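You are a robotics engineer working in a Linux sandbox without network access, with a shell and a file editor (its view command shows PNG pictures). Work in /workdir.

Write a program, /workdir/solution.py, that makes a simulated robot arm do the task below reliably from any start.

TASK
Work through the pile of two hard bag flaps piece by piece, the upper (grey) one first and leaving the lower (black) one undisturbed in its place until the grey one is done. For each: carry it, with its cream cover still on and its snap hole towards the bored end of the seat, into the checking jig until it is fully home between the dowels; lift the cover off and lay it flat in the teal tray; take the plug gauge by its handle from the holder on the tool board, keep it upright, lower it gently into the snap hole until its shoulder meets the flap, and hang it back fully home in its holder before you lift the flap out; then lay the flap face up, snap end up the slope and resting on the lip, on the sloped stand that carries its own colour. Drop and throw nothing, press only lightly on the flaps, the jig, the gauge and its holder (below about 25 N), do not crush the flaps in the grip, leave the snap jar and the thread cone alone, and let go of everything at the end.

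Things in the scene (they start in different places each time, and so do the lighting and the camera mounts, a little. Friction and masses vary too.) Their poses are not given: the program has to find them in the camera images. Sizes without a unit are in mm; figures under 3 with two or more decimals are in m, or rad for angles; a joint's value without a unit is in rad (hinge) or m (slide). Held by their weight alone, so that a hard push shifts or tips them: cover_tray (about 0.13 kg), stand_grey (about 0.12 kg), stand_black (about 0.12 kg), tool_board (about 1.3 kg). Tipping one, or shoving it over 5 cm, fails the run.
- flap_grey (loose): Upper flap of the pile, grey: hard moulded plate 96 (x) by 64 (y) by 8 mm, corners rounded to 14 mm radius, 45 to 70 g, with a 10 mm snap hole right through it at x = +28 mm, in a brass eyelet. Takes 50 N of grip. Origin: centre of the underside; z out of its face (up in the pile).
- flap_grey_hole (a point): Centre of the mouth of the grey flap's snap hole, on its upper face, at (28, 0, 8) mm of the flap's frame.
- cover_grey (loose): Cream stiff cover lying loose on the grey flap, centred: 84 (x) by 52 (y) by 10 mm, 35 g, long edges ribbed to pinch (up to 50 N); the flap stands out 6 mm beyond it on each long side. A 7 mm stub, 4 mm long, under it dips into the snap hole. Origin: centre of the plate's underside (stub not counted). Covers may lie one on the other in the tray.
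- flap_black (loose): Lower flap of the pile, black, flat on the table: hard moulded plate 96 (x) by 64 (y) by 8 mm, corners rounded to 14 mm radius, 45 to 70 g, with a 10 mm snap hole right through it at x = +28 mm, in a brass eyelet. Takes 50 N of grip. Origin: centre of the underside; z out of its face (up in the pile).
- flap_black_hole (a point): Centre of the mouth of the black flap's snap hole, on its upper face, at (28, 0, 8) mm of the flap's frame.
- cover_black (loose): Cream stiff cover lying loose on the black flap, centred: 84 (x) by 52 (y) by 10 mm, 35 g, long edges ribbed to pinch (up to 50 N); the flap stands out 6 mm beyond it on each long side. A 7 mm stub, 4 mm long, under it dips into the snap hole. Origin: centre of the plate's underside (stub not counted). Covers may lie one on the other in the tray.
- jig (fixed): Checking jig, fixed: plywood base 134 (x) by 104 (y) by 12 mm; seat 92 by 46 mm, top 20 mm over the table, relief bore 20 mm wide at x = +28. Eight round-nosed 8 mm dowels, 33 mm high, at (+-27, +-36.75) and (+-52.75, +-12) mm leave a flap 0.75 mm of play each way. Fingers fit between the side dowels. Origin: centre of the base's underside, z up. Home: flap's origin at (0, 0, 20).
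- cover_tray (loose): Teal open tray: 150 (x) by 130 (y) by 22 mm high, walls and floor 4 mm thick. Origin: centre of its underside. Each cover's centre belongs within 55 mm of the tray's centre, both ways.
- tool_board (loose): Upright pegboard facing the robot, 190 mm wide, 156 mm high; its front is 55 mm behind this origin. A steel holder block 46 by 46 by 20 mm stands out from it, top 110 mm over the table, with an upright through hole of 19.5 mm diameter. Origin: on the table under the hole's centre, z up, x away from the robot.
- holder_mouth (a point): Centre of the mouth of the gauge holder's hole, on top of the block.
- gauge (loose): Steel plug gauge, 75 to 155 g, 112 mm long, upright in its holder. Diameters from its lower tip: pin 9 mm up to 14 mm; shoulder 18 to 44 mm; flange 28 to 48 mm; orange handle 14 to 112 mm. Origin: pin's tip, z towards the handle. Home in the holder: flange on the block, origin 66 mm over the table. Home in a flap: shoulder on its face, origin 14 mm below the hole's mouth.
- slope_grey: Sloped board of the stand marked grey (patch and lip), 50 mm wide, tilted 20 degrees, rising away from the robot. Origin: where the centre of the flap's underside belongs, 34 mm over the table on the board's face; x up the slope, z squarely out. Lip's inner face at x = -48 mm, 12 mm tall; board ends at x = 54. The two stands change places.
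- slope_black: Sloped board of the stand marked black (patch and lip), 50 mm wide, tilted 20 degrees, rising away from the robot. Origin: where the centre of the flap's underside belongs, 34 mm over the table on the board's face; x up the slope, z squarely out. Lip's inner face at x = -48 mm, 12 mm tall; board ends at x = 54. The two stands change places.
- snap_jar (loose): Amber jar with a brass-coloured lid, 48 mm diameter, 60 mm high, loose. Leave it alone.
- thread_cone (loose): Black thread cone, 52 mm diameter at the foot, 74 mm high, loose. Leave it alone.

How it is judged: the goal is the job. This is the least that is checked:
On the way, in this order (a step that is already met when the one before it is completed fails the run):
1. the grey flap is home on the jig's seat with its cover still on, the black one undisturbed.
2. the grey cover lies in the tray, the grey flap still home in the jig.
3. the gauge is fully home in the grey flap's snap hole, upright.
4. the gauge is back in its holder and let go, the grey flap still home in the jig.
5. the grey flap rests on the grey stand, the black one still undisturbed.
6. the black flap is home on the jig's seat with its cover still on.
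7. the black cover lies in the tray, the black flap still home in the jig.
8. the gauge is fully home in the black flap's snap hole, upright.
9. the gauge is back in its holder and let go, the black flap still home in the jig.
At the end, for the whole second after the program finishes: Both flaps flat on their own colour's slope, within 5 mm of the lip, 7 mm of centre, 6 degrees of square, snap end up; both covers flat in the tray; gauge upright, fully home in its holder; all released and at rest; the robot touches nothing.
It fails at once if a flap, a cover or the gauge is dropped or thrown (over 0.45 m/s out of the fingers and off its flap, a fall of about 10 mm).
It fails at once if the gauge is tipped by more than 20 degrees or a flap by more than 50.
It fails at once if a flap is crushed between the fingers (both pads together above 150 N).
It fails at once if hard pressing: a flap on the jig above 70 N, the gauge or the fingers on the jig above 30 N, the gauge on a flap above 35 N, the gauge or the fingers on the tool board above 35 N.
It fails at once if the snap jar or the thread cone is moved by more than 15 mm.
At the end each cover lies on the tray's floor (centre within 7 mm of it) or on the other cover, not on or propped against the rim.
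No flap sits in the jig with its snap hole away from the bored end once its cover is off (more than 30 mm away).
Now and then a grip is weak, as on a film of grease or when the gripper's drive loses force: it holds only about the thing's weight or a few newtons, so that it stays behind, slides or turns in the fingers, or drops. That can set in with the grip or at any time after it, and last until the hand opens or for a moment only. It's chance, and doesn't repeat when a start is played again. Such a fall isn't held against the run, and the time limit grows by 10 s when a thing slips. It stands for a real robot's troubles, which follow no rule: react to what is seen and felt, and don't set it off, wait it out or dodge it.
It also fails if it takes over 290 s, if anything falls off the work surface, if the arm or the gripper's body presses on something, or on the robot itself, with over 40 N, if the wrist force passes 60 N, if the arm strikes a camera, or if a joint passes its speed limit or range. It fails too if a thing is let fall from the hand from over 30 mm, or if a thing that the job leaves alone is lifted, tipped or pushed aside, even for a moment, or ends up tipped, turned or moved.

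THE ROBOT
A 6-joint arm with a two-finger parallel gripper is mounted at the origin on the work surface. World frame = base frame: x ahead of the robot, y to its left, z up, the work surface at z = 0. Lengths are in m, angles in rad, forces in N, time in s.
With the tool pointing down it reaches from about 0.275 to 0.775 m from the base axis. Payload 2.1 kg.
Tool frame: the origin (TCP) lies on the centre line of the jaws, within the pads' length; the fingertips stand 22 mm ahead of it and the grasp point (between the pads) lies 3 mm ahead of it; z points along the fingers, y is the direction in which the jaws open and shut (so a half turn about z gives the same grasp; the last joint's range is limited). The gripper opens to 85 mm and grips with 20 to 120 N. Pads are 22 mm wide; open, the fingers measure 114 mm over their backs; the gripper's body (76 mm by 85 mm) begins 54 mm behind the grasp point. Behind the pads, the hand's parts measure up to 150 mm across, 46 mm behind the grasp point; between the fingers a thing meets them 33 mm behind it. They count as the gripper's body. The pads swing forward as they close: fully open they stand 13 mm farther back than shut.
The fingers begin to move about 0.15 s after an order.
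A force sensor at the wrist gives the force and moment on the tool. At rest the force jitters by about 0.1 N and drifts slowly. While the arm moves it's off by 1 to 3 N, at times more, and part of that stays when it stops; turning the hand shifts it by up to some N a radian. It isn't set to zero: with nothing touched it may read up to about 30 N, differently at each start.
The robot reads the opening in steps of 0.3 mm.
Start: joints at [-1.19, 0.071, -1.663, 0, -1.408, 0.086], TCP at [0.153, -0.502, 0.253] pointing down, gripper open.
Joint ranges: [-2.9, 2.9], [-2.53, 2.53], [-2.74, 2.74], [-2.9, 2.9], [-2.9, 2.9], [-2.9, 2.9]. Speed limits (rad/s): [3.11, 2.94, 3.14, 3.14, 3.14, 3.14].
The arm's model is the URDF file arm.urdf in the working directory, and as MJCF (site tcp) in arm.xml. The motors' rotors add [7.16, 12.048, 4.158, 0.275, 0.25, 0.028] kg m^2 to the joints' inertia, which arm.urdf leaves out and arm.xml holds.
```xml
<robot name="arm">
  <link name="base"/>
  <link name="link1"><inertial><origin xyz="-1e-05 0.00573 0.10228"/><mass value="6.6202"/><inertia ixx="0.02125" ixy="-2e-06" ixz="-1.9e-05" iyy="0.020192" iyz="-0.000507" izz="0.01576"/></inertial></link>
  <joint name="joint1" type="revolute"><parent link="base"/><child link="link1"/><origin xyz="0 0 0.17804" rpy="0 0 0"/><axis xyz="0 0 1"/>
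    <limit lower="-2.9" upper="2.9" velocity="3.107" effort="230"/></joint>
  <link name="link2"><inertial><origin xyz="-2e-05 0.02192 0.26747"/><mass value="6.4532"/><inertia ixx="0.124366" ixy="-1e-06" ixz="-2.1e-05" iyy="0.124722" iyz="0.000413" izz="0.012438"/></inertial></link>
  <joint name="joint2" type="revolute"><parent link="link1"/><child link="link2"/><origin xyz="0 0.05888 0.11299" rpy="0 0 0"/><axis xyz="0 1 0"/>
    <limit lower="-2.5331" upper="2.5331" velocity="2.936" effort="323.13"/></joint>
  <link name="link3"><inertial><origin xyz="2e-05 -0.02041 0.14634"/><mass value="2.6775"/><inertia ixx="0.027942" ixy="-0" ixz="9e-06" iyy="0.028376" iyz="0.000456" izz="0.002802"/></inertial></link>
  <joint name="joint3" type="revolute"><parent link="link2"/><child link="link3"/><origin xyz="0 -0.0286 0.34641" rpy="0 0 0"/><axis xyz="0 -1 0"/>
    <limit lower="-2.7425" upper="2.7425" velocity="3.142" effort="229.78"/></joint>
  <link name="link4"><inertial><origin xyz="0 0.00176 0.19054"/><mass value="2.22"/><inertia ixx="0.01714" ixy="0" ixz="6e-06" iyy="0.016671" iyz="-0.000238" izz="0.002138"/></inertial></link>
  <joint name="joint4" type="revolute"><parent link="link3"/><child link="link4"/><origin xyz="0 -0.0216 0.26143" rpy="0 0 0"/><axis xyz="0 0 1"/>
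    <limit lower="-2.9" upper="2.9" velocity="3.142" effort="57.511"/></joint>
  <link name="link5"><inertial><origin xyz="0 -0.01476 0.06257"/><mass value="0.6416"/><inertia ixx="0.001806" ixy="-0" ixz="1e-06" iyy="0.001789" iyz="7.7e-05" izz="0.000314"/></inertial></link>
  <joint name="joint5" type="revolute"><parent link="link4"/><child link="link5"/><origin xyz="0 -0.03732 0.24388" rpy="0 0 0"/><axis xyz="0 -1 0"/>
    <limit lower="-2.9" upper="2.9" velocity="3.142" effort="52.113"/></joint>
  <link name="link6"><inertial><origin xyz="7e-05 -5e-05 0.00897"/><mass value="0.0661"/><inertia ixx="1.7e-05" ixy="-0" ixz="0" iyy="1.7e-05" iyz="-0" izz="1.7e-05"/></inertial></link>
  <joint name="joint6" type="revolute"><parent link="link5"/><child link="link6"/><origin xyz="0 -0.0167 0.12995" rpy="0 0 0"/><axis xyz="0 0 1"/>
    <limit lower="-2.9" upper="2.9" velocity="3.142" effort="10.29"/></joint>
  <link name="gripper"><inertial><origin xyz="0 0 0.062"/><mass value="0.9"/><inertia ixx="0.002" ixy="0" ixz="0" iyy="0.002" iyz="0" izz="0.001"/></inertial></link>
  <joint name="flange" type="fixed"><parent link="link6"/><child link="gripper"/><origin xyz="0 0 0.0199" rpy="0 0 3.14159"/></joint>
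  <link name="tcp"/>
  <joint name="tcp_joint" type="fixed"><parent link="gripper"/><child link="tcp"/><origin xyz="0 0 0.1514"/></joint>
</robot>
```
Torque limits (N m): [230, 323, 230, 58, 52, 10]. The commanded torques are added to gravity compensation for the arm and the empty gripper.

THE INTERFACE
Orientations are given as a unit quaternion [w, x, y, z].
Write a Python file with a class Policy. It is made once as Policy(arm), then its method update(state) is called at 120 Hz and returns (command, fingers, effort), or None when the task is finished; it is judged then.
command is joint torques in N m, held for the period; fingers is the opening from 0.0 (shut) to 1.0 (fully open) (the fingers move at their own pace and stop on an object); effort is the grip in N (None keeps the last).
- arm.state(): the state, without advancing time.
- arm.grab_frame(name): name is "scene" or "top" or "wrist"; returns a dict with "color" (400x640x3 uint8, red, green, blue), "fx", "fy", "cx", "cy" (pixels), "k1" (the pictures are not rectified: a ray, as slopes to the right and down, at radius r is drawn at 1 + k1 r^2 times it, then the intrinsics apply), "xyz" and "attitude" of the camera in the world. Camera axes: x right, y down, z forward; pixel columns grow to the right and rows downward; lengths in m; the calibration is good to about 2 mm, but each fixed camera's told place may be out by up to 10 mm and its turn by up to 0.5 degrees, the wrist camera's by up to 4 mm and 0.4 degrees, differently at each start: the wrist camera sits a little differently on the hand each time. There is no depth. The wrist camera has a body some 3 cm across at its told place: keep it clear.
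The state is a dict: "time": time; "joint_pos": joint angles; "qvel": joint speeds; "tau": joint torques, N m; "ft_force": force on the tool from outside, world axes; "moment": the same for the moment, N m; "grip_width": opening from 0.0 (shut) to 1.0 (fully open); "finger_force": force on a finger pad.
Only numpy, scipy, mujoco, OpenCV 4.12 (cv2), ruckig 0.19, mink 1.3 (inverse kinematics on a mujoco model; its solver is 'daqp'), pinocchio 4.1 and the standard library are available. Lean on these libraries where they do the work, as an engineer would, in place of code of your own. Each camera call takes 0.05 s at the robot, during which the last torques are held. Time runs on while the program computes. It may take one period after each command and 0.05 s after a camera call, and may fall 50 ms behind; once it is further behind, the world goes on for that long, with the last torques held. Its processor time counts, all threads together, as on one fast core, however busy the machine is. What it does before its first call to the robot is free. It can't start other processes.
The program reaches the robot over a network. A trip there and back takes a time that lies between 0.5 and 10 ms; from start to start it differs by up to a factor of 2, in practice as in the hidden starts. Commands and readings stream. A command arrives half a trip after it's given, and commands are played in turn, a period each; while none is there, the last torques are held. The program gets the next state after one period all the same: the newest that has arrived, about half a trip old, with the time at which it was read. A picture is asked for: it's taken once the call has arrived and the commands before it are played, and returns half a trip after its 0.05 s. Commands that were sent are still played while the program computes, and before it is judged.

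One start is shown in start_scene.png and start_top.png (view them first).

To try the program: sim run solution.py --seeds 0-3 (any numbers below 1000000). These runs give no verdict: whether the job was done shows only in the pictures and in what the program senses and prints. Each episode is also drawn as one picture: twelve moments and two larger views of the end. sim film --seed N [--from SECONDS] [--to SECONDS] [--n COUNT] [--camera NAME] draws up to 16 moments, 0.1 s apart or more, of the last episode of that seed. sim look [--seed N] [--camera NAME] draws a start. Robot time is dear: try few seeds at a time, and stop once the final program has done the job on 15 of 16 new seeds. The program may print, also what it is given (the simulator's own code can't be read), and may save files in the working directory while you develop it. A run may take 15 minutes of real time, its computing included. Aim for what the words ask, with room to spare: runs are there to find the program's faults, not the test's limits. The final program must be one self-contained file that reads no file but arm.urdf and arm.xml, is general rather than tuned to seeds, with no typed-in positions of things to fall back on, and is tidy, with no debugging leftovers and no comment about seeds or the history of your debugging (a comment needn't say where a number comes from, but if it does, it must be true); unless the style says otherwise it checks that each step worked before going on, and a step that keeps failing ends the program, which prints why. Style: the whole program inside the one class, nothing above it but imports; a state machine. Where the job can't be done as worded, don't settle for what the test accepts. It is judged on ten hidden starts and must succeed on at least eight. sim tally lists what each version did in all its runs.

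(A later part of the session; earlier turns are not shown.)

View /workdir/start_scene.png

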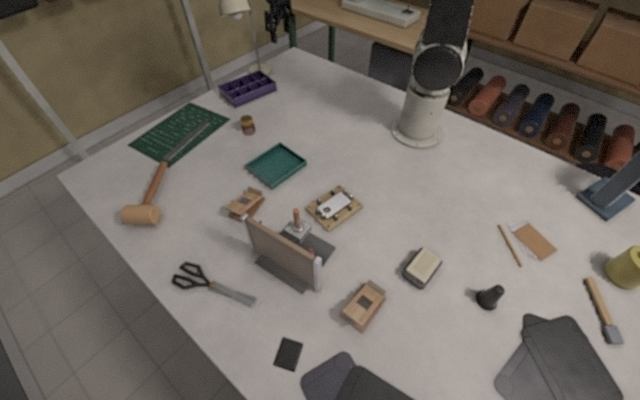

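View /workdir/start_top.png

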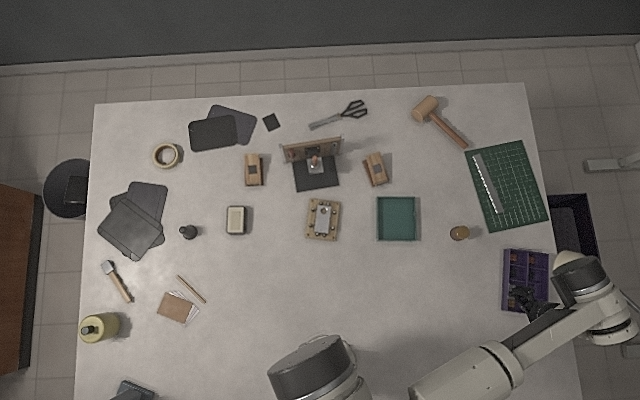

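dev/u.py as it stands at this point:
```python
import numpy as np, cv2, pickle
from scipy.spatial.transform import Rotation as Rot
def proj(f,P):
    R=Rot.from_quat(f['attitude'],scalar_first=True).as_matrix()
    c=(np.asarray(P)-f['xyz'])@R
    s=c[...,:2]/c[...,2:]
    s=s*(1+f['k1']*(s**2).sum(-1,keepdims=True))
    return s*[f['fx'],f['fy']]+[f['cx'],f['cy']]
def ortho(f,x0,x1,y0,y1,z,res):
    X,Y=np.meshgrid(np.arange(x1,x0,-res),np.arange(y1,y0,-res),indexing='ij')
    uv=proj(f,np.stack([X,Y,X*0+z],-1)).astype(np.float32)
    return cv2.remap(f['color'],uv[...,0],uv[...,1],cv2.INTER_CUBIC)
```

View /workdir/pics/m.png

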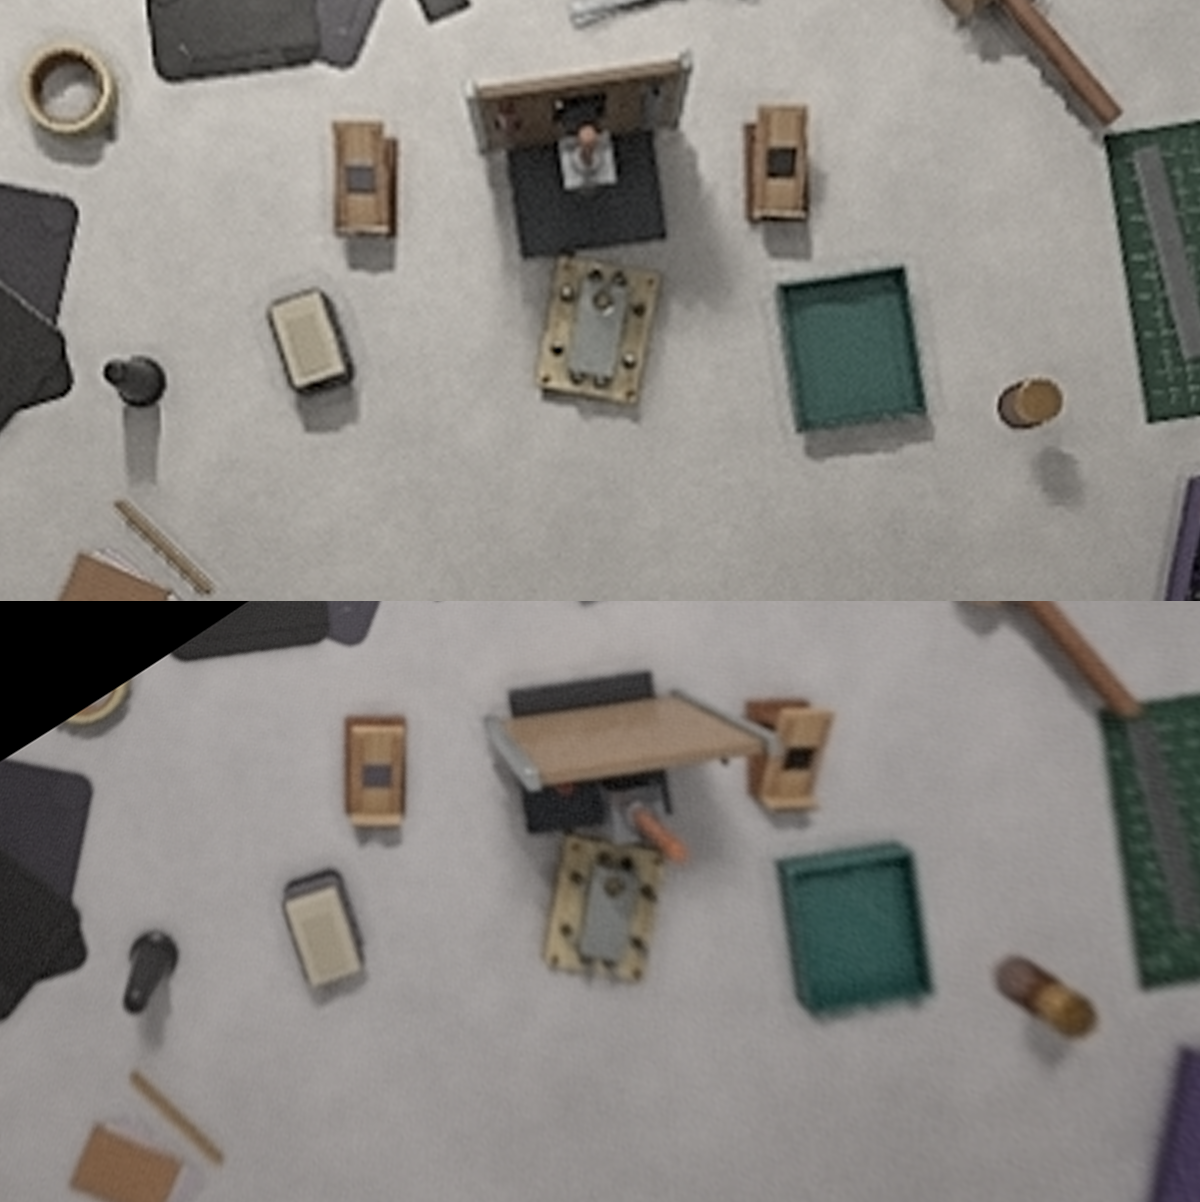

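```bash
cd /workdir; cat > dev/probe1.py <<'E'
import numpy as np, pickle, mujoco
from scipy.spatial.transform import Rotation as Rot
class Policy:
    DT=1/120
    def __init__(s, arm):
        s.arm=arm
        s.m=mujoco.MjModel.from_xml_path('arm.xml'); s.d=mujoco.MjData(s.m)
        s.st=arm.state()
        s.q=s.st['joint_pos'].copy(); s.v=np.zeros(6); s.a=np.zeros(6); s.I=np.zeros(6)
        s.p,s.R=s.fk(s.q)
        s.g=1.0; s.log=[]; s.fr=[]
        s.gen=s.main()
    def fk(s,q):
        s.d.qpos[:]=q; mujoco.mj_kinematics(s.m,s.d); mujoco.mj_comPos(s.m,s.d)
        return s.d.site_xpos[0].copy(), s.d.site_xmat[0].reshape(3,3).copy()
    def jac(s):
        J=np.zeros((6,6)); mujoco.mj_jacSite(s.m,s.d,J[:3],J[3:],0); return J
    def setp(s,p,R):
        q=s.q+s.v*s.DT
        for _ in range(2):
            pp,RR=s.fk(q); E=R@RR.T
            e=np.r_[p-pp,0.5*(E[2,1]-E[1,2]),0.5*(E[0,2]-E[2,0]),0.5*(E[1,0]-E[0,1])]
            q=q+np.linalg.solve(s.jac(),e)
        v=(q-s.q)/s.DT; s.a=(v-s.v)/s.DT; s.v=v; s.q=q; s.p=p; s.R=R
    def down(s,yaw,pitch=0):
        return Rot.from_euler('ZY',[yaw,pitch]).as_matrix()@np.diag([1.,-1,-1])
    def move(s,p,R,v=0.35):
        p0,R0=s.p,s.R; p=np.array(p); w=Rot.from_matrix(R@R0.T).as_rotvec()
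        D=np.linalg.norm(p-p0)
        T=max(1.875*D/v,1.875*np.linalg.norm(w)/1.8,np.sqrt(5.8*D/2),0.3); n=int(T/s.DT)
        for i in range(1,n+1):
            u=i/n; u=u**3*(10-15*u+6*u*u)
            s.setp(p0+(p-p0)*u,Rot.from_rotvec(w*u).as_matrix()@R0); yield
        s.v=np.zeros(6); s.a=np.zeros(6)
    def wait(s,t):
        for _ in range(int(t/s.DT)): yield
    def shot(s,n):
        yield from s.wait(0.5)
        f=s.arm.grab_frame('wrist'); f['q']=s.st['joint_pos']; f['name']=n; s.fr.append(f)
        yield
    def look(s,n,t,yaw,dist,pitch=0):
        R=s.down(yaw,pitch); ax=R@np.array([-.278,0,.9606])
        yield from s.move(np.array(t)-ax*dist-R@np.array([.07,.01,-.12])-R[:,0]*0.015,R)
        yield from s.shot(n)
    def main(s):
        yield from s.look('tray',(.45,-.25,0),0,.33)
        yield from s.look('stand',(.63,-.18,.03),0,.33)
        yield from s.look('stand',(.63,-.18,.03),0,.22)
        yield from s.look('stand',(.63,-.18,.03),0,.35)
        yield from s.look('gauge',(.61,.01,.11),0,.26)
        yield from s.look('gauge',(.61,.01,.11),1.2,.26)
        yield from s.look('jig',(.47,0,.02),0,.35)
        yield from s.look('jig',(.47,0,.02),0,.20)
        yield from s.look('jig',(.47,0,.02),1.4,.20)
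        yield from s.look('jig',(.47,0,.02),0,.20)
        yield from s.look('jig',(.47,0,.02),-1.4,.20)
        yield from s.look('pile',(.46,.29,.03),0,.20)
        yield from s.look('pile',(.46,.29,.03),1.5,.20)
        yield from s.look('pile',(.46,.29,.03),1.5,.25,0.6)
        yield from s.look('pile',(.46,.29,.03),0,.25,0.5)
        yield from s.look('stand',(.62,.235,.03),0,.22)
        s.g=0.
        yield from s.wait(1.2)
        yield from s.shot('closed')
        s.g=0.75
        yield from s.wait(1.)
        yield from s.shot('closed')
        pickle.dump((s.fr,s.log),open('dev/p1.pkl','wb'))
    def update(s,st):
        s.st=st
        try: next(s.gen)
        except StopIteration: return None
        q,v=st['joint_pos'],st['qvel']
        s.d.qpos[:]=q; s.d.qvel[:]=v; s.m.opt.gravity[:]=0; mujoco.mj_forward(s.m,s.d)
        M=np.zeros((6,6)); 
        for i in range(6): mujoco.mj_mulM(s.m,s.d,M[i],np.eye(6)[i])
        e=s.q-s.v*s.DT-q; w=22
        s.I+=e*s.DT
        tau=M@(s.a+w*w*e+1.7*w*(s.v-s.a*s.DT-v)+w*w*5*s.I)+s.d.qfrc_bias
        s.log.append(np.r_[st['time'],q,v,s.q,s.v,s.a,tau,st['ft_force'],st['moment'],st['grip_width'],st['finger_force'],st['tau'],s.d.qfrc_bias])
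        return tau,s.g,30
E
time sim run dev/probe1.py --seeds 1; cd dev; python3 -c "
from u import *
fr,log=pickle.load(open('p1.pkl','rb'))
ims=[f['color'][...,::-1] for f in fr]
print(len(ims))
cv2.imwrite('../pics/m.png',np.vstack([np.hstack(ims[i:i+3]) for i in (0,3,6)]))
cv2.imwrite('../pics/m2.png',np.vstack([np.hstack(ims[i:i+3]) for i in (9,12,15)]))"; python3 -c "import matplotlib; print(matplotlib.__version__)"
```

View /workdir/pics/m.png

View /workdir/pics/m2.png

```text
seed 1: ran (32.74 s)
  peaks (forces smoothed over 0.04 s; joint_speed as a share of its limit): {'wrist_N': 2.03, 'joint_speed': 0.6}
seed 1 drawn, picture: /workdir/pics/film_2_1.png
1 run
18

real	1m32.307s
user	0m0.071s
sys	0m0.017s
Traceback (most recent call last):
  File "<string>", line 1, in <module>
    import matplotlib; print(matplotlib.__version__)
    ^^^^^^^^^^^^^^^^^
ModuleNotFoundError: No module named 'matplotlib'
```

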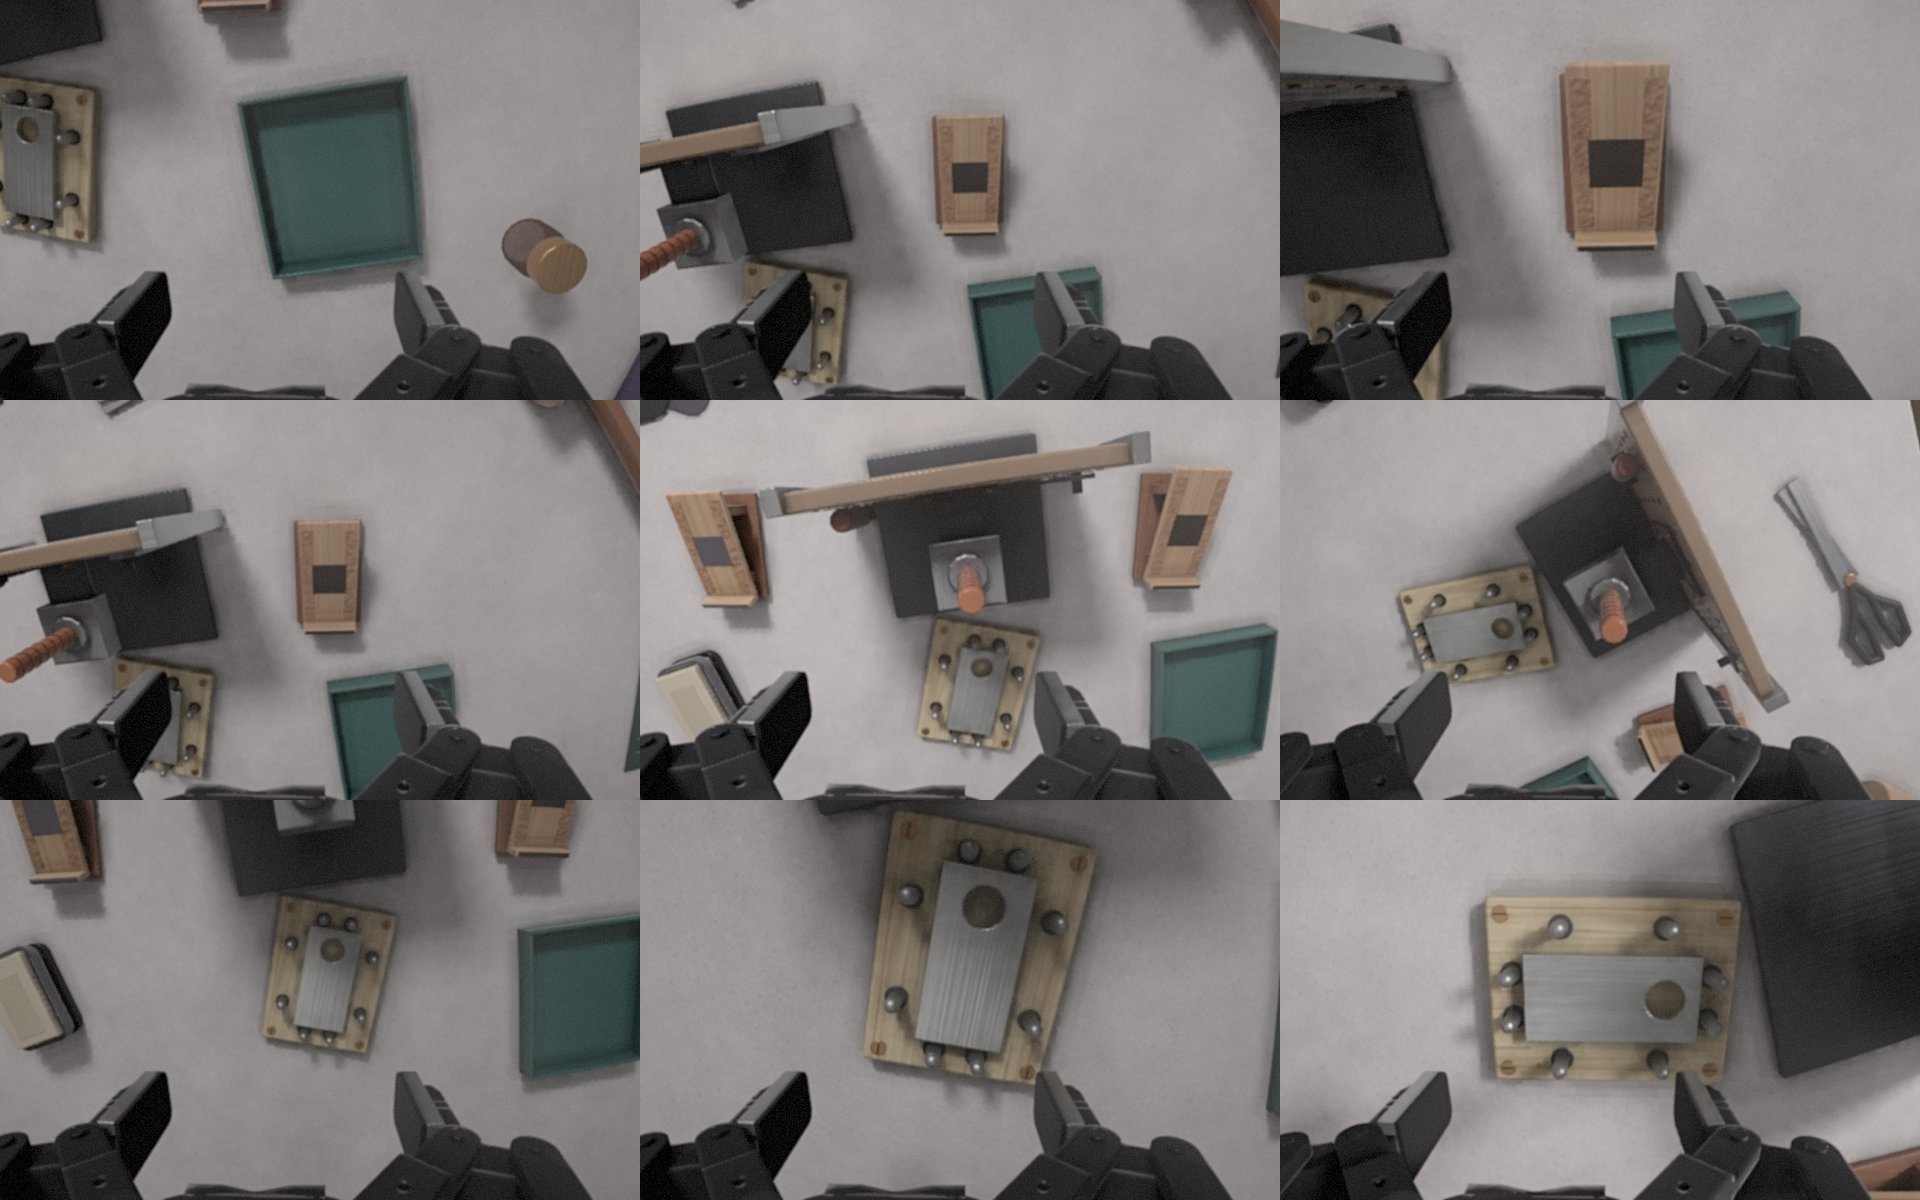

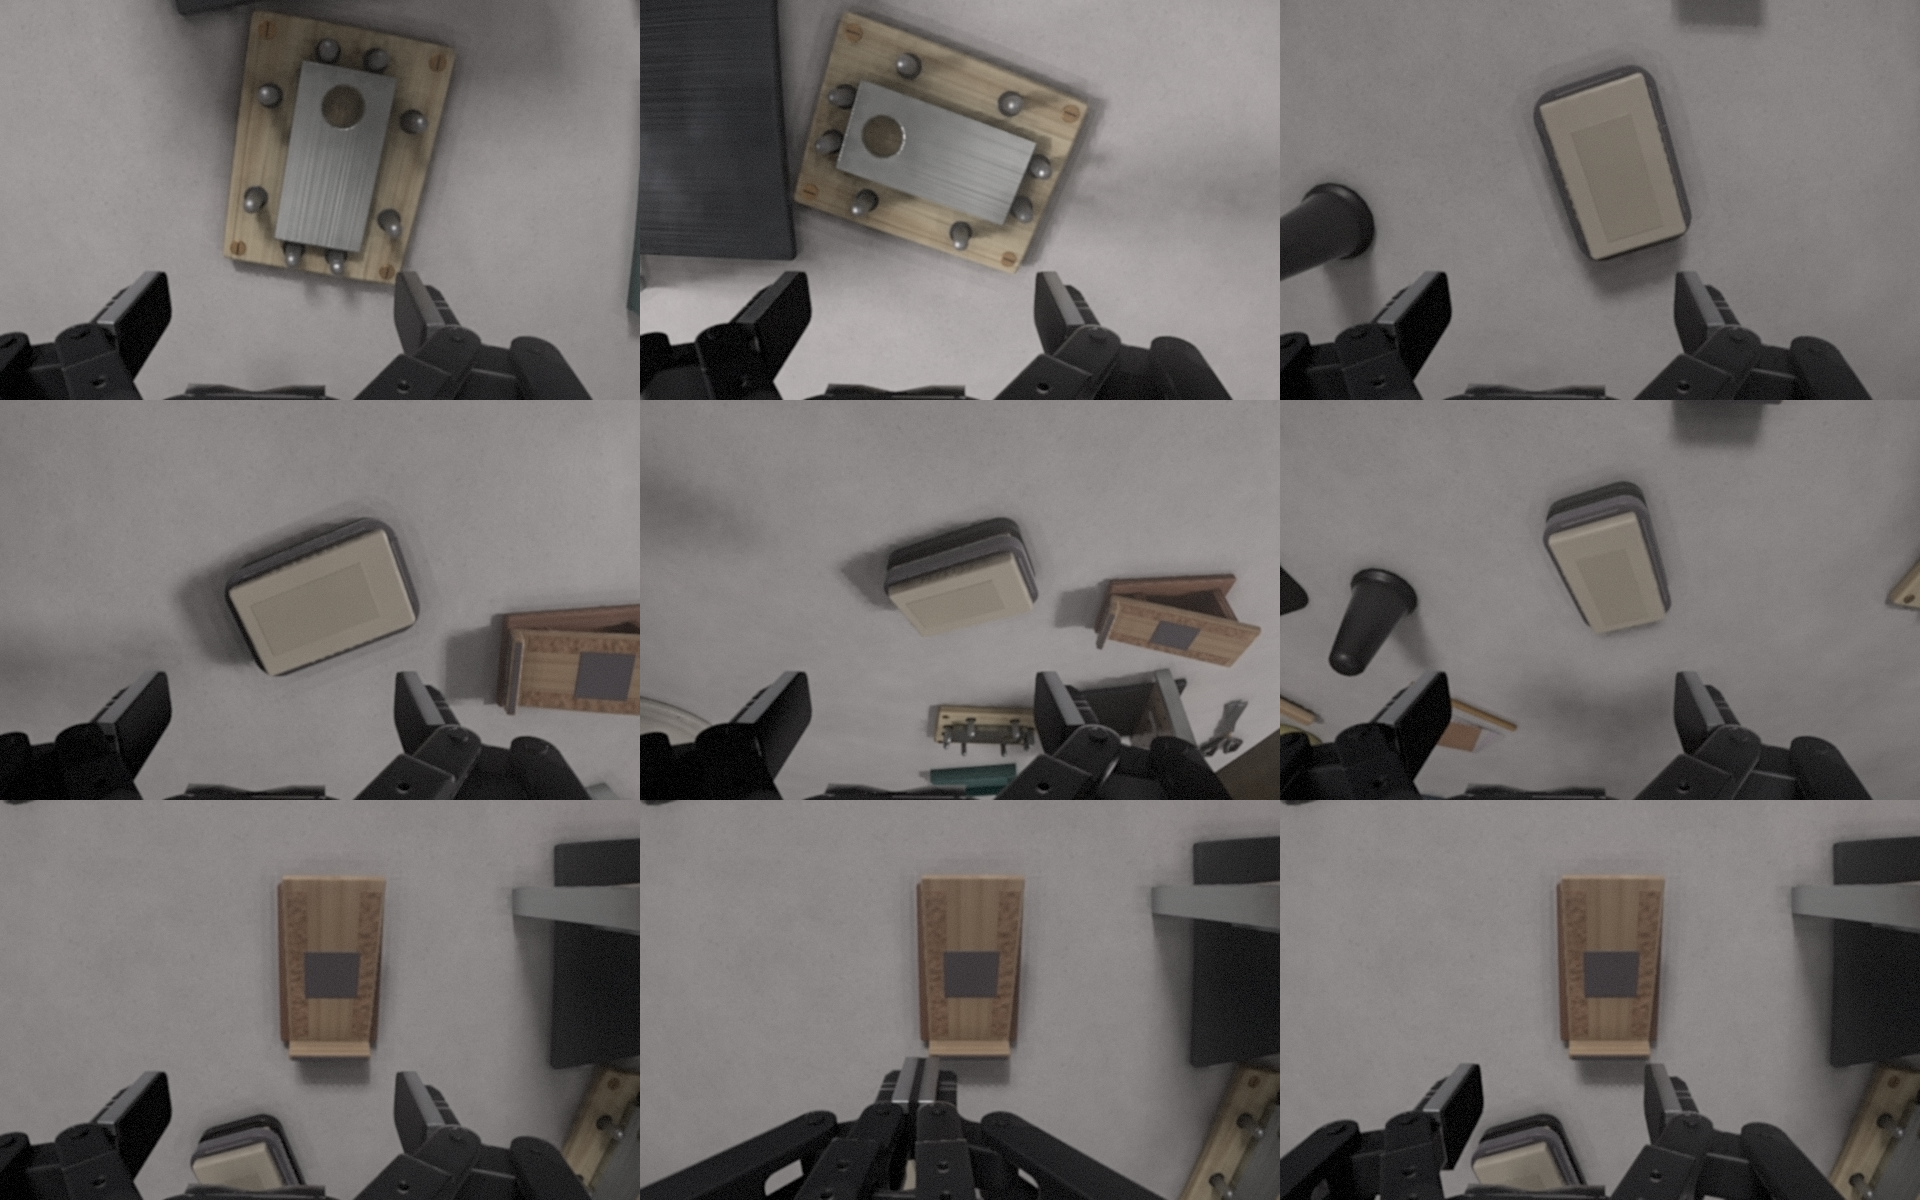

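```bash
cd /workdir/dev; python3 -c "
from u import *
np.set_printoptions(precision=3,suppress=True,linewidth=200)
fr,log=pickle.load(open('p1.pkl','rb'))
def o(i,x,y,z): 
    a=ortho(fr[i],x-.075,x+.075,y-.075,y+.075,z,.00025)[:600,:600].astype(float)
    return np.clip(a*230/np.percentile(a,99),0,255)
cv2.imwrite('../pics/m.png',np.vstack([np.hstack([o(11,.46,.29,.036),o(12,.46,.29,.036),o(13,.46,.29,.036)]),np.hstack([o(7,.47,0,.02),o(8,.47,0,.02),o(10,.47,0,.02)]),np.hstack([o(4,.61,0.01,.11),o(5,.61,0.01,.11),o(15,.62,.235,.034)])])[...,::-1])
L=np.array(log); t=L[:,0];q=L[:,1:7];v=L[:,7:13];qd=L[:,13:19];vd=L[:,19:25];ad=L[:,25:31];tau=L[:,31:37];F=L[:,37:40]
e=qd-vd/120-q
print('max e mrad',np.abs(e).max(0)*1e3)
for i in range(0,700,12): print(round(t[i],2),e[i]*1e3,vd[i],tau[i],F[i]-F[0])
j=np.where(np.diff(t)>.02)[0]
for i in j: print(round(t[i],2),np.diff(t)[i].round(3),e[i]*1e3,tau[i],F[i]-F[0])
print(L[-270::8,43:45].T)
"
```

View /workdir/pics/m.png

```text
max e mrad [ 2.776  3.289  4.356  8.57   9.04  15.54 ]
0.0 [0. 0. 0. 0. 0. 0.] [ 0. -0. -0.  0.  0. -0.] [ 0.097 -0.155  0.117  0.001 -0.008 -0.001] [0. 0. 0.]
0.1 [ 0.415 -0.365 -0.499 -0.009  0.129 -0.508] [ 0.021 -0.013 -0.017  0.     0.004 -0.016] [ 6.244 -8.363 -4.58   0.098  0.014 -0.032] [-0.085 -0.117 -0.02 ]
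0.2 [ 0.555 -0.6   -1.068  0.015  0.919 -3.718] [ 0.074 -0.044 -0.057  0.     0.013 -0.055] [ 8.08  -9.334 -5.387  0.135  0.256 -0.135] [-0.057 -0.195 -0.011]
0.3 [ 0.372 -0.391 -0.75   0.004  2.572 -6.499] [ 0.148 -0.085 -0.112  0.     0.026 -0.109] [ 9.067 -9.55  -5.498  0.15   0.599 -0.159] [-0.348  0.069  0.232]
0.4 [ 0.193 -0.179 -0.416 -0.007  2.194 -4.82 ] [ 0.238 -0.129 -0.169  0.     0.041 -0.169] [10.056 -9.154 -5.431  0.155  0.507 -0.16 ] [-0.124 -0.309  0.942]
0.5 [ 0.136 -0.08  -0.19   0.02   1.186 -2.822] [ 0.336 -0.165 -0.219  0.     0.054 -0.228] [10.758 -8.53  -4.828  0.166  0.5   -0.163] [-0.464  0.664  0.745]
0.6 [ 0.086  0.057 -0.035  0.011  0.493 -1.606] [ 0.435 -0.187 -0.252  0.     0.066 -0.279] [10.179 -5.375 -4.218  0.162  0.501 -0.169] [-0.11   0.276 -0.091]
0.7 [ 0.063  0.088  0.064  0.03   0.144 -0.932] [ 0.531 -0.187 -0.262  0.     0.075 -0.319] [10.104 -2.592 -3.3    0.157  0.5   -0.171] [ 0.14  -0.242 -1.231]
0.8 [ 0.007  0.165  0.13   0.006  0.068 -0.663] [ 0.615 -0.163 -0.246  0.     0.083 -0.348] [ 8.653  0.477 -1.973  0.128  0.513 -0.172] [-0.402 -0.631  0.112]
0.9 [-0.024  0.162  0.158  0.017 -0.005 -0.446] [ 0.679 -0.117 -0.206  0.     0.09  -0.365] [ 6.996  3.729 -1.105  0.118  0.511 -0.172] [-0.077  0.532  0.074]
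1.0 [-0.07   0.141  0.205  0.008 -0.019 -0.341] [ 0.717 -0.052 -0.147 -0.     0.096 -0.375] [ 4.816  4.865 -0.032  0.074  0.526 -0.172] [-0.001 -0.369  1.088]
1.1 [-0.166  0.285  0.19  -0.008 -0.032 -0.199] [ 0.724  0.022 -0.076 -0.     0.099 -0.379] [ 2.053 13.058  0.438  0.058  0.514 -0.171] [-1.019  0.393 -0.445]
1.2 [-0.168  0.996  0.289 -0.014 -0.075 -0.11 ] [ 0.699  0.094 -0.004 -0.     0.099 -0.378] [-0.086 13.457  0.219  0.039  0.487 -0.168] [ 0.3    0.463 -0.527]
1.3 [-0.163  0.684  1.721 -0.018 -0.472 -0.014] [ 0.646  0.153  0.06  -0.     0.094 -0.369] [-2.229  9.9    6.571 -0.04   0.473 -0.164] [-0.207  0.664  1.324]
1.4 [-0.149  0.312  1.568 -0.04  -0.471  0.135] [ 0.57   0.19   0.107 -0.     0.084 -0.349] [-3.837  7.245  4.547 -0.077  0.451 -0.158] [ 1.208  0.978 -0.575]
1.5 [-0.15   0.072  0.779 -0.036 -0.273  0.324] [ 0.48   0.203  0.133 -0.     0.07  -0.316] [-5.063  4.17   3.181 -0.086  0.43  -0.148] [ 0.438  0.708 -0.383]
1.6 [-0.12  -0.085  0.236 -0.055 -0.147  0.528] [ 0.382  0.191  0.137 -0.     0.055 -0.27 ] [-5.369  0.611  2.312 -0.108  0.407 -0.138] [-0.079  2.049 -1.021]
1.7 [-0.059 -0.1    0.015 -0.074 -0.084  0.732] [ 0.284  0.16   0.121 -0.     0.039 -0.214] [-4.92  -1.335  1.616 -0.105  0.414 -0.128] [-0.11   0.343 -0.45 ]
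1.8 [-0.056 -0.103 -0.085 -0.069 -0.039  0.921] [ 0.192  0.117  0.092 -0.     0.026 -0.151] [-4.667 -1.528  1.28  -0.113  0.396 -0.118] [-0.016  1.425  0.563]
1.9 [-0.007 -0.071 -0.093 -0.081  0.     1.016] [ 0.111  0.071  0.057 -0.     0.014 -0.09 ] [-3.731 -1.601  1.19  -0.098  0.418 -0.109] [0.914 0.826 0.398]
2.0 [ 0.043  0.    -0.045 -0.09   0.013  1.001] [ 0.047  0.031  0.025 -0.     0.006 -0.038] [-1.892 -0.582  1.672 -0.091  0.437 -0.105] [0.483 0.833 0.039]
2.1 [ 0.099  0.029 -0.005 -0.067  0.004  0.843] [ 0.008  0.005  0.004 -0.     0.001 -0.006] [ 0.131  2.019  2.155 -0.063  0.463 -0.108] [ 0.308  0.649 -0.157]
2.2 [ 0.128  0.084  0.026 -0.05  -0.002  0.736] [0. 0. 0. 0. 0. 0.] [ 1.985  3.588  2.525 -0.034  0.479 -0.107] [ 0.154  0.327 -0.266]
2.3 [ 0.063  0.04   0.033 -0.071 -0.012  0.746] [0. 0. 0. 0. 0. 0.] [ 2.128  3.84   2.554 -0.051  0.481 -0.102] [ 0.285  0.542 -0.325]
2.4 [ 0.005  0.037  0.026 -0.072 -0.01   0.743] [0. 0. 0. 0. 0. 0.] [ 1.711  4.49   2.518 -0.052  0.479 -0.097] [ 0.055  0.501 -0.147]
2.5 [ 0.003  0.001  0.018 -0.062 -0.008  0.717] [0. 0. 0. 0. 0. 0.] [ 2.06   3.201  2.747 -0.051  0.484 -0.092] [ 0.141  0.538 -0.27 ]
2.6 [ 0.005  0.003  0.031 -0.071 -0.012  0.73 ] [0. 0. 0. 0. 0. 0.] [ 1.82   3.788  2.763 -0.06   0.473 -0.087] [ 0.108  0.506 -0.441]
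2.77 [ 0.033  0.035 -0.054 -0.061 -0.005  0.764] [ 0.006  0.007  0.009  0.    -0.002  0.006] [ 5.205 10.851  5.306 -0.021  0.489 -0.069] [-0.027  0.536 -0.27 ]
2.87 [ 0.36   0.49   0.583 -0.05  -1.155  4.452] [ 0.088  0.115  0.143 -0.    -0.028  0.088] [12.101 25.165 12.05   0.065  0.081  0.1  ] [-0.623  0.642 -0.124]
2.97 [ 0.316  0.49   0.765 -0.054 -4.995 12.1  ] [ 0.213  0.292  0.366 -0.    -0.074  0.213] [12.298 29.314 14.477  0.073 -0.673  0.208] [-1.277  0.206 -0.055]
3.07 [ 0.037  0.269  0.596 -0.054 -4.562 10.005] [ 0.319  0.478  0.609 -0.    -0.131  0.319] [ 8.938 27.212 14.19   0.044 -0.544  0.193] [-1.212  0.155 -0.448]
3.17 [-0.203 -0.003  0.314 -0.047 -2.545  5.746] [ 0.37   0.626  0.817 -0.    -0.191  0.37 ] [ 4.018 19.521 11.643 -0.021 -0.58   0.174] [-0.466  0.622  0.072]
3.27 [-0.311 -0.261 -0.039 -0.064 -1.114  2.415] [ 0.359  0.7    0.939  0.    -0.239  0.359] [-0.563  7.923  7.095 -0.093 -0.626  0.155] [ 0.176  0.916 -0.659]
3.37 [-0.337 -0.481 -0.432 -0.073 -0.267  0.361] [ 0.301  0.675  0.931 -0.    -0.256  0.301] [-3.673 -5.157  0.167 -0.132 -0.625  0.136] [-0.176  0.609 -0.686]
3.47 [-0.271 -0.619 -0.767 -0.075  0.209 -0.855] [ 0.216  0.547  0.771 -0.    -0.224  0.216] [ -5.473 -18.71   -6.291  -0.182  -0.561   0.119] [1.022 1.05  0.226]
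3.57 [-0.139 -0.58  -0.872 -0.08   0.445 -1.387] [ 0.123  0.34   0.487  0.    -0.147  0.123] [ -5.398 -24.717 -10.695  -0.201  -0.487   0.105] [ 0.465  0.715 -0.75 ]
3.67 [-0.006 -0.273 -0.623 -0.069  0.448 -1.522] [ 0.042  0.122  0.176 -0.    -0.054  0.042] [ -3.659 -19.718  -8.464  -0.179  -0.445   0.101] [ 0.649  1.079 -0.083]
3.77 [ 0.161  0.258  0.108 -0.063  0.201 -1.282] [ 0.001  0.002  0.003 -0.    -0.001  0.001] [ 1.217 -0.14   0.952 -0.11  -0.462  0.105] [ 0.147  0.979 -0.568]
3.87 [ 0.161  0.276  0.145 -0.066  0.17  -1.279] [0. 0. 0. 0. 0. 0.] [ 2.127  3.742  2.301 -0.101 -0.45   0.098] [ 0.181  0.938 -0.502]
3.97 [ 0.05   0.261  0.138 -0.073  0.197 -1.267] [0. 0. 0. 0. 0. 0.] [ 1.97   3.682  2.306 -0.106 -0.442  0.09 ] [ 0.305  0.887 -0.293]
4.07 [ 0.017  0.109  0.138 -0.048  0.186 -1.277] [0. 0. 0. 0. 0. 0.] [ 1.952  4.3    2.477 -0.108 -0.424  0.082] [ 0.291  1.016 -0.271]
4.17 [ 0.022  0.059  0.144 -0.058  0.195 -1.268] [0. 0. 0. 0. 0. 0.] [ 2.016  3.939  2.663 -0.125 -0.406  0.072] [ 0.031  0.913 -0.405]
4.27 [-0.006  0.054  0.092 -0.061  0.197 -1.282] [0. 0. 0. 0. 0. 0.] [ 1.869  4.639  2.497 -0.115 -0.397  0.063] [ 0.133  0.851 -0.285]
4.43 [-0.18  -0.619 -2.401 -0.059  3.556 -1.422] [-0.006 -0.03  -0.189  0.     0.159 -0.006] [ -1.78   -9.482 -27.557  -0.019   1.566   0.044] [0.7   0.377 1.692]
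4.53 [-0.8   -1.097 -3.034 -0.043  6.684 -2.721] [-0.021 -0.071 -0.588 -0.     0.517 -0.021] [ -3.857  -0.921 -19.728  -0.082   1.387  -0.004] [1.258 0.776 2.057]
4.63 [-0.55  -0.428 -0.691 -0.066  3.692 -5.316] [-0.03  -0.03  -0.73   0.     0.699 -0.03 ] [-2.424  6.469 -0.854 -0.179  0.65  -0.076] [2.106 0.734 0.387]
4.73 [-0.211  0.3    0.95  -0.069  0.757 -7.984] [-0.025  0.032 -0.543 -0.     0.574 -0.025] [-0.749  7.696 12.237 -0.259 -0.031 -0.135] [ 0.504  0.722 -0.196]
4.83 [-0.021  0.591  1.14  -0.086 -0.704 -6.102] [-0.011  0.028 -0.21  -0.     0.237 -0.011] [-0.554 -4.398 14.123 -0.304 -0.251 -0.116] [-0.216  0.661 -1.492]
4.93 [-0.015  0.503  0.085 -0.07  -0.384 -3.035] [-0.     0.    -0.001  0.     0.001 -0.   ] [-2.021  3.98  -0.001 -0.206  0.367 -0.113] [0.19  0.485 0.162]
5.03 [-0.015  0.348  0.112 -0.06  -0.363 -1.054] [0. 0. 0. 0. 0. 0.] [-1.953  4.12  -1.371 -0.21   0.415 -0.112] [0.187 0.481 0.151]
5.13 [-0.017  0.163  0.092 -0.075 -0.381 -0.178] [0. 0. 0. 0. 0. 0.] [-1.809  4.069 -1.198 -0.205  0.388 -0.112] [0.372 0.688 0.212]
5.23 [-0.033  0.037  0.093 -0.045 -0.359  0.104] [0. 0. 0. 0. 0. 0.] [-1.634  3.339 -1.138 -0.211  0.37  -0.112] [0.229 0.892 0.278]
5.33 [ 0.006  0.024  0.09  -0.076 -0.36   0.093] [0. 0. 0. 0. 0. 0.] [-2.     3.953 -1.044 -0.219  0.341 -0.113] [0.151 0.859 0.149]
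5.43 [-0.013 -0.01   0.094 -0.061 -0.372  0.105] [0. 0. 0. 0. 0. 0.] [-1.921  3.633 -0.838 -0.225  0.318 -0.113] [0.308 0.688 0.269]
5.59 [ 0.157 -0.477  1.572 -0.05  -3.541  0.264] [ 0.006 -0.017  0.118  0.    -0.134  0.006] [  1.641 -13.861  17.905  -0.348  -1.372  -0.101] [-0.255  1.088 -1.391]
5.69 [ 0.756 -0.814  1.918 -0.075 -6.069  1.468] [ 0.019 -0.036  0.395 -0.    -0.431  0.019] [ 4.188 -7.192 18.93  -0.312 -1.301 -0.064] [-0.396  0.296 -2.224]
5.79 [ 0.538 -0.241  0.983 -0.057 -3.691  3.883] [ 0.028  0.     0.657 -0.    -0.657  0.028] [ 2.     4.301 13.126 -0.275 -0.922 -0.003] [-0.005  1.13  -1.302]
5.89 [ 0.239  0.901  0.021 -0.064 -1.165  6.804] [ 0.028  0.071  0.757  0.    -0.686  0.028] [ 1.081 15.864  0.994 -0.172 -0.425  0.073] [ 0.056  0.675 -0.289]
5.99 [ 0.056  0.604 -0.882 -0.068  0.502  9.178] [ 0.02   0.097  0.596  0.    -0.499  0.02 ] [  0.925   4.526 -12.133  -0.116   0.037   0.139] [-0.352 -0.124  1.44 ]
2.67 0.075 [-0.021 -0.001 -0.022 -0.07  -0.012  0.737] [ 1.969  3.925  2.4   -0.066  0.473 -0.083] [ 0.106  0.543 -0.326]
4.28 0.075 [ 0.013  0.038  0.068 -0.058  0.178 -1.267] [ 1.878  3.637  2.529 -0.123 -0.391  0.062] [ 0.083  0.943 -0.418]
5.44 0.067 [-0.016  0.004  0.096 -0.073 -0.368  0.098] [-2.022  3.502 -0.895 -0.233  0.31  -0.113] [0.286 0.715 0.372]
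6.7 0.067 [ 0.011  0.009 -0.059 -0.055  0.441 -0.131] [ 2.1    3.802  0.804 -0.237 -0.278  0.112] [-0.17   0.673 -0.142]
8.31 0.067 [ 0.002 -0.003  0.028 -0.072 -0.074 -2.138] [ 2.118 -3.994 -2.641 -0.321  0.457  0.028] [0.4   0.528 0.49 ]
10.12 0.067 [-0.01   0.038  0.004 -0.059  0.037  5.822] [-2.093 -3.377 -2.772 -0.476  0.496  0.12 ] [-0.171  1.176  0.302]
11.94 0.075 [-0.022  0.018 -0.003 -0.07  -0.119 -5.887] [ 2.06  -3.739 -2.654 -0.504  0.411 -0.122] [0.485 0.516 0.045]
13.32 0.075 [-0.022  0.003  0.006 -0.064 -0.262 -0.099] [ 1.886  3.718 -2.675 -0.546  0.344  0.113] [0.164 0.566 0.203]
15.35 0.067 [ 0.018 -0.01   0.037 -0.059 -0.635  5.042] [-2.302  3.562  2.793 -0.717 -0.212  0.091] [-0.163  0.915  0.046]
17.38 0.067 [-0.023 -0.013  0.001  0.413  0.009 -5.03 ] [ 2.027 -3.777 -2.422 -0.616 -0.475 -0.09 ] [ 0.255  0.401 -0.296]
19.39 0.067 [ 0.013 -0.035 -0.017  0.422  0.022 -4.918] [ 2.092  3.502  2.457 -0.021 -0.475 -0.087] [ 0.249 -0.147 -0.096]
21.42 0.075 [ 0.011 -0.    -0.004  0.428  0.051  3.126] [ 2.08   3.839  2.772  0.607 -0.45   0.013] [ 0.364  0.45  -0.182]
23.55 0.075 [ 0.015  0.    -0.016 -0.133 -0.007  4.595] [-1.8   -4.145 -2.633  0.469  0.485  0.073] [-0.359  1.094  0.356]
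24.75 0.067 [ 0.019  0.033  0.185  0.403  1.414 -4.275] [ 1.984  4.349  1.649 -0.389  0.229 -0.055] [-0.047  1.107 -0.372]
26.88 0.067 [ 0.015  0.024  0.044 -0.092 -0.042 -3.05 ] [-2.009 -3.987 -2.533  0.583  0.47  -0.01 ] [ 0.454  0.462 -0.055]
28.02 0.067 [-0.037 -0.116  0.27   0.241 -1.307  4.278] [-1.916 -4.722  1.155 -0.517 -0.139  0.128] [0.167 0.587 0.031]
29.79 0.067 [ 0.007  0.048  0.018  0.246 -0.005 -0.077] [-1.574 -1.981  2.542 -0.17  -0.485  0.107] [ 0.472  0.583 -0.153]
[[0.    0.    0.    0.    0.    0.    0.    0.    0.    0.    0.    0.    0.    0.    0.042 0.155 0.273 0.388 0.506 0.622 0.734 0.749 0.749 0.749 0.749 0.749 0.749 0.749 0.749 0.749 0.749 0.749
  0.749 0.749]
 [0.    0.    0.    0.    0.    0.    0.    0.    0.    0.    0.    0.    0.    0.    0.    0.    0.    0.    0.    0.    0.    0.    0.    0.    0.    0.    0.    0.    0.    0.    0.    0.
  0.    0.   ]]
[ WARN:0@1.860] global loadsave.cpp:1063 imwrite_ Unsupported depth image for selected encoder is fallbacked to CV_8U.
```

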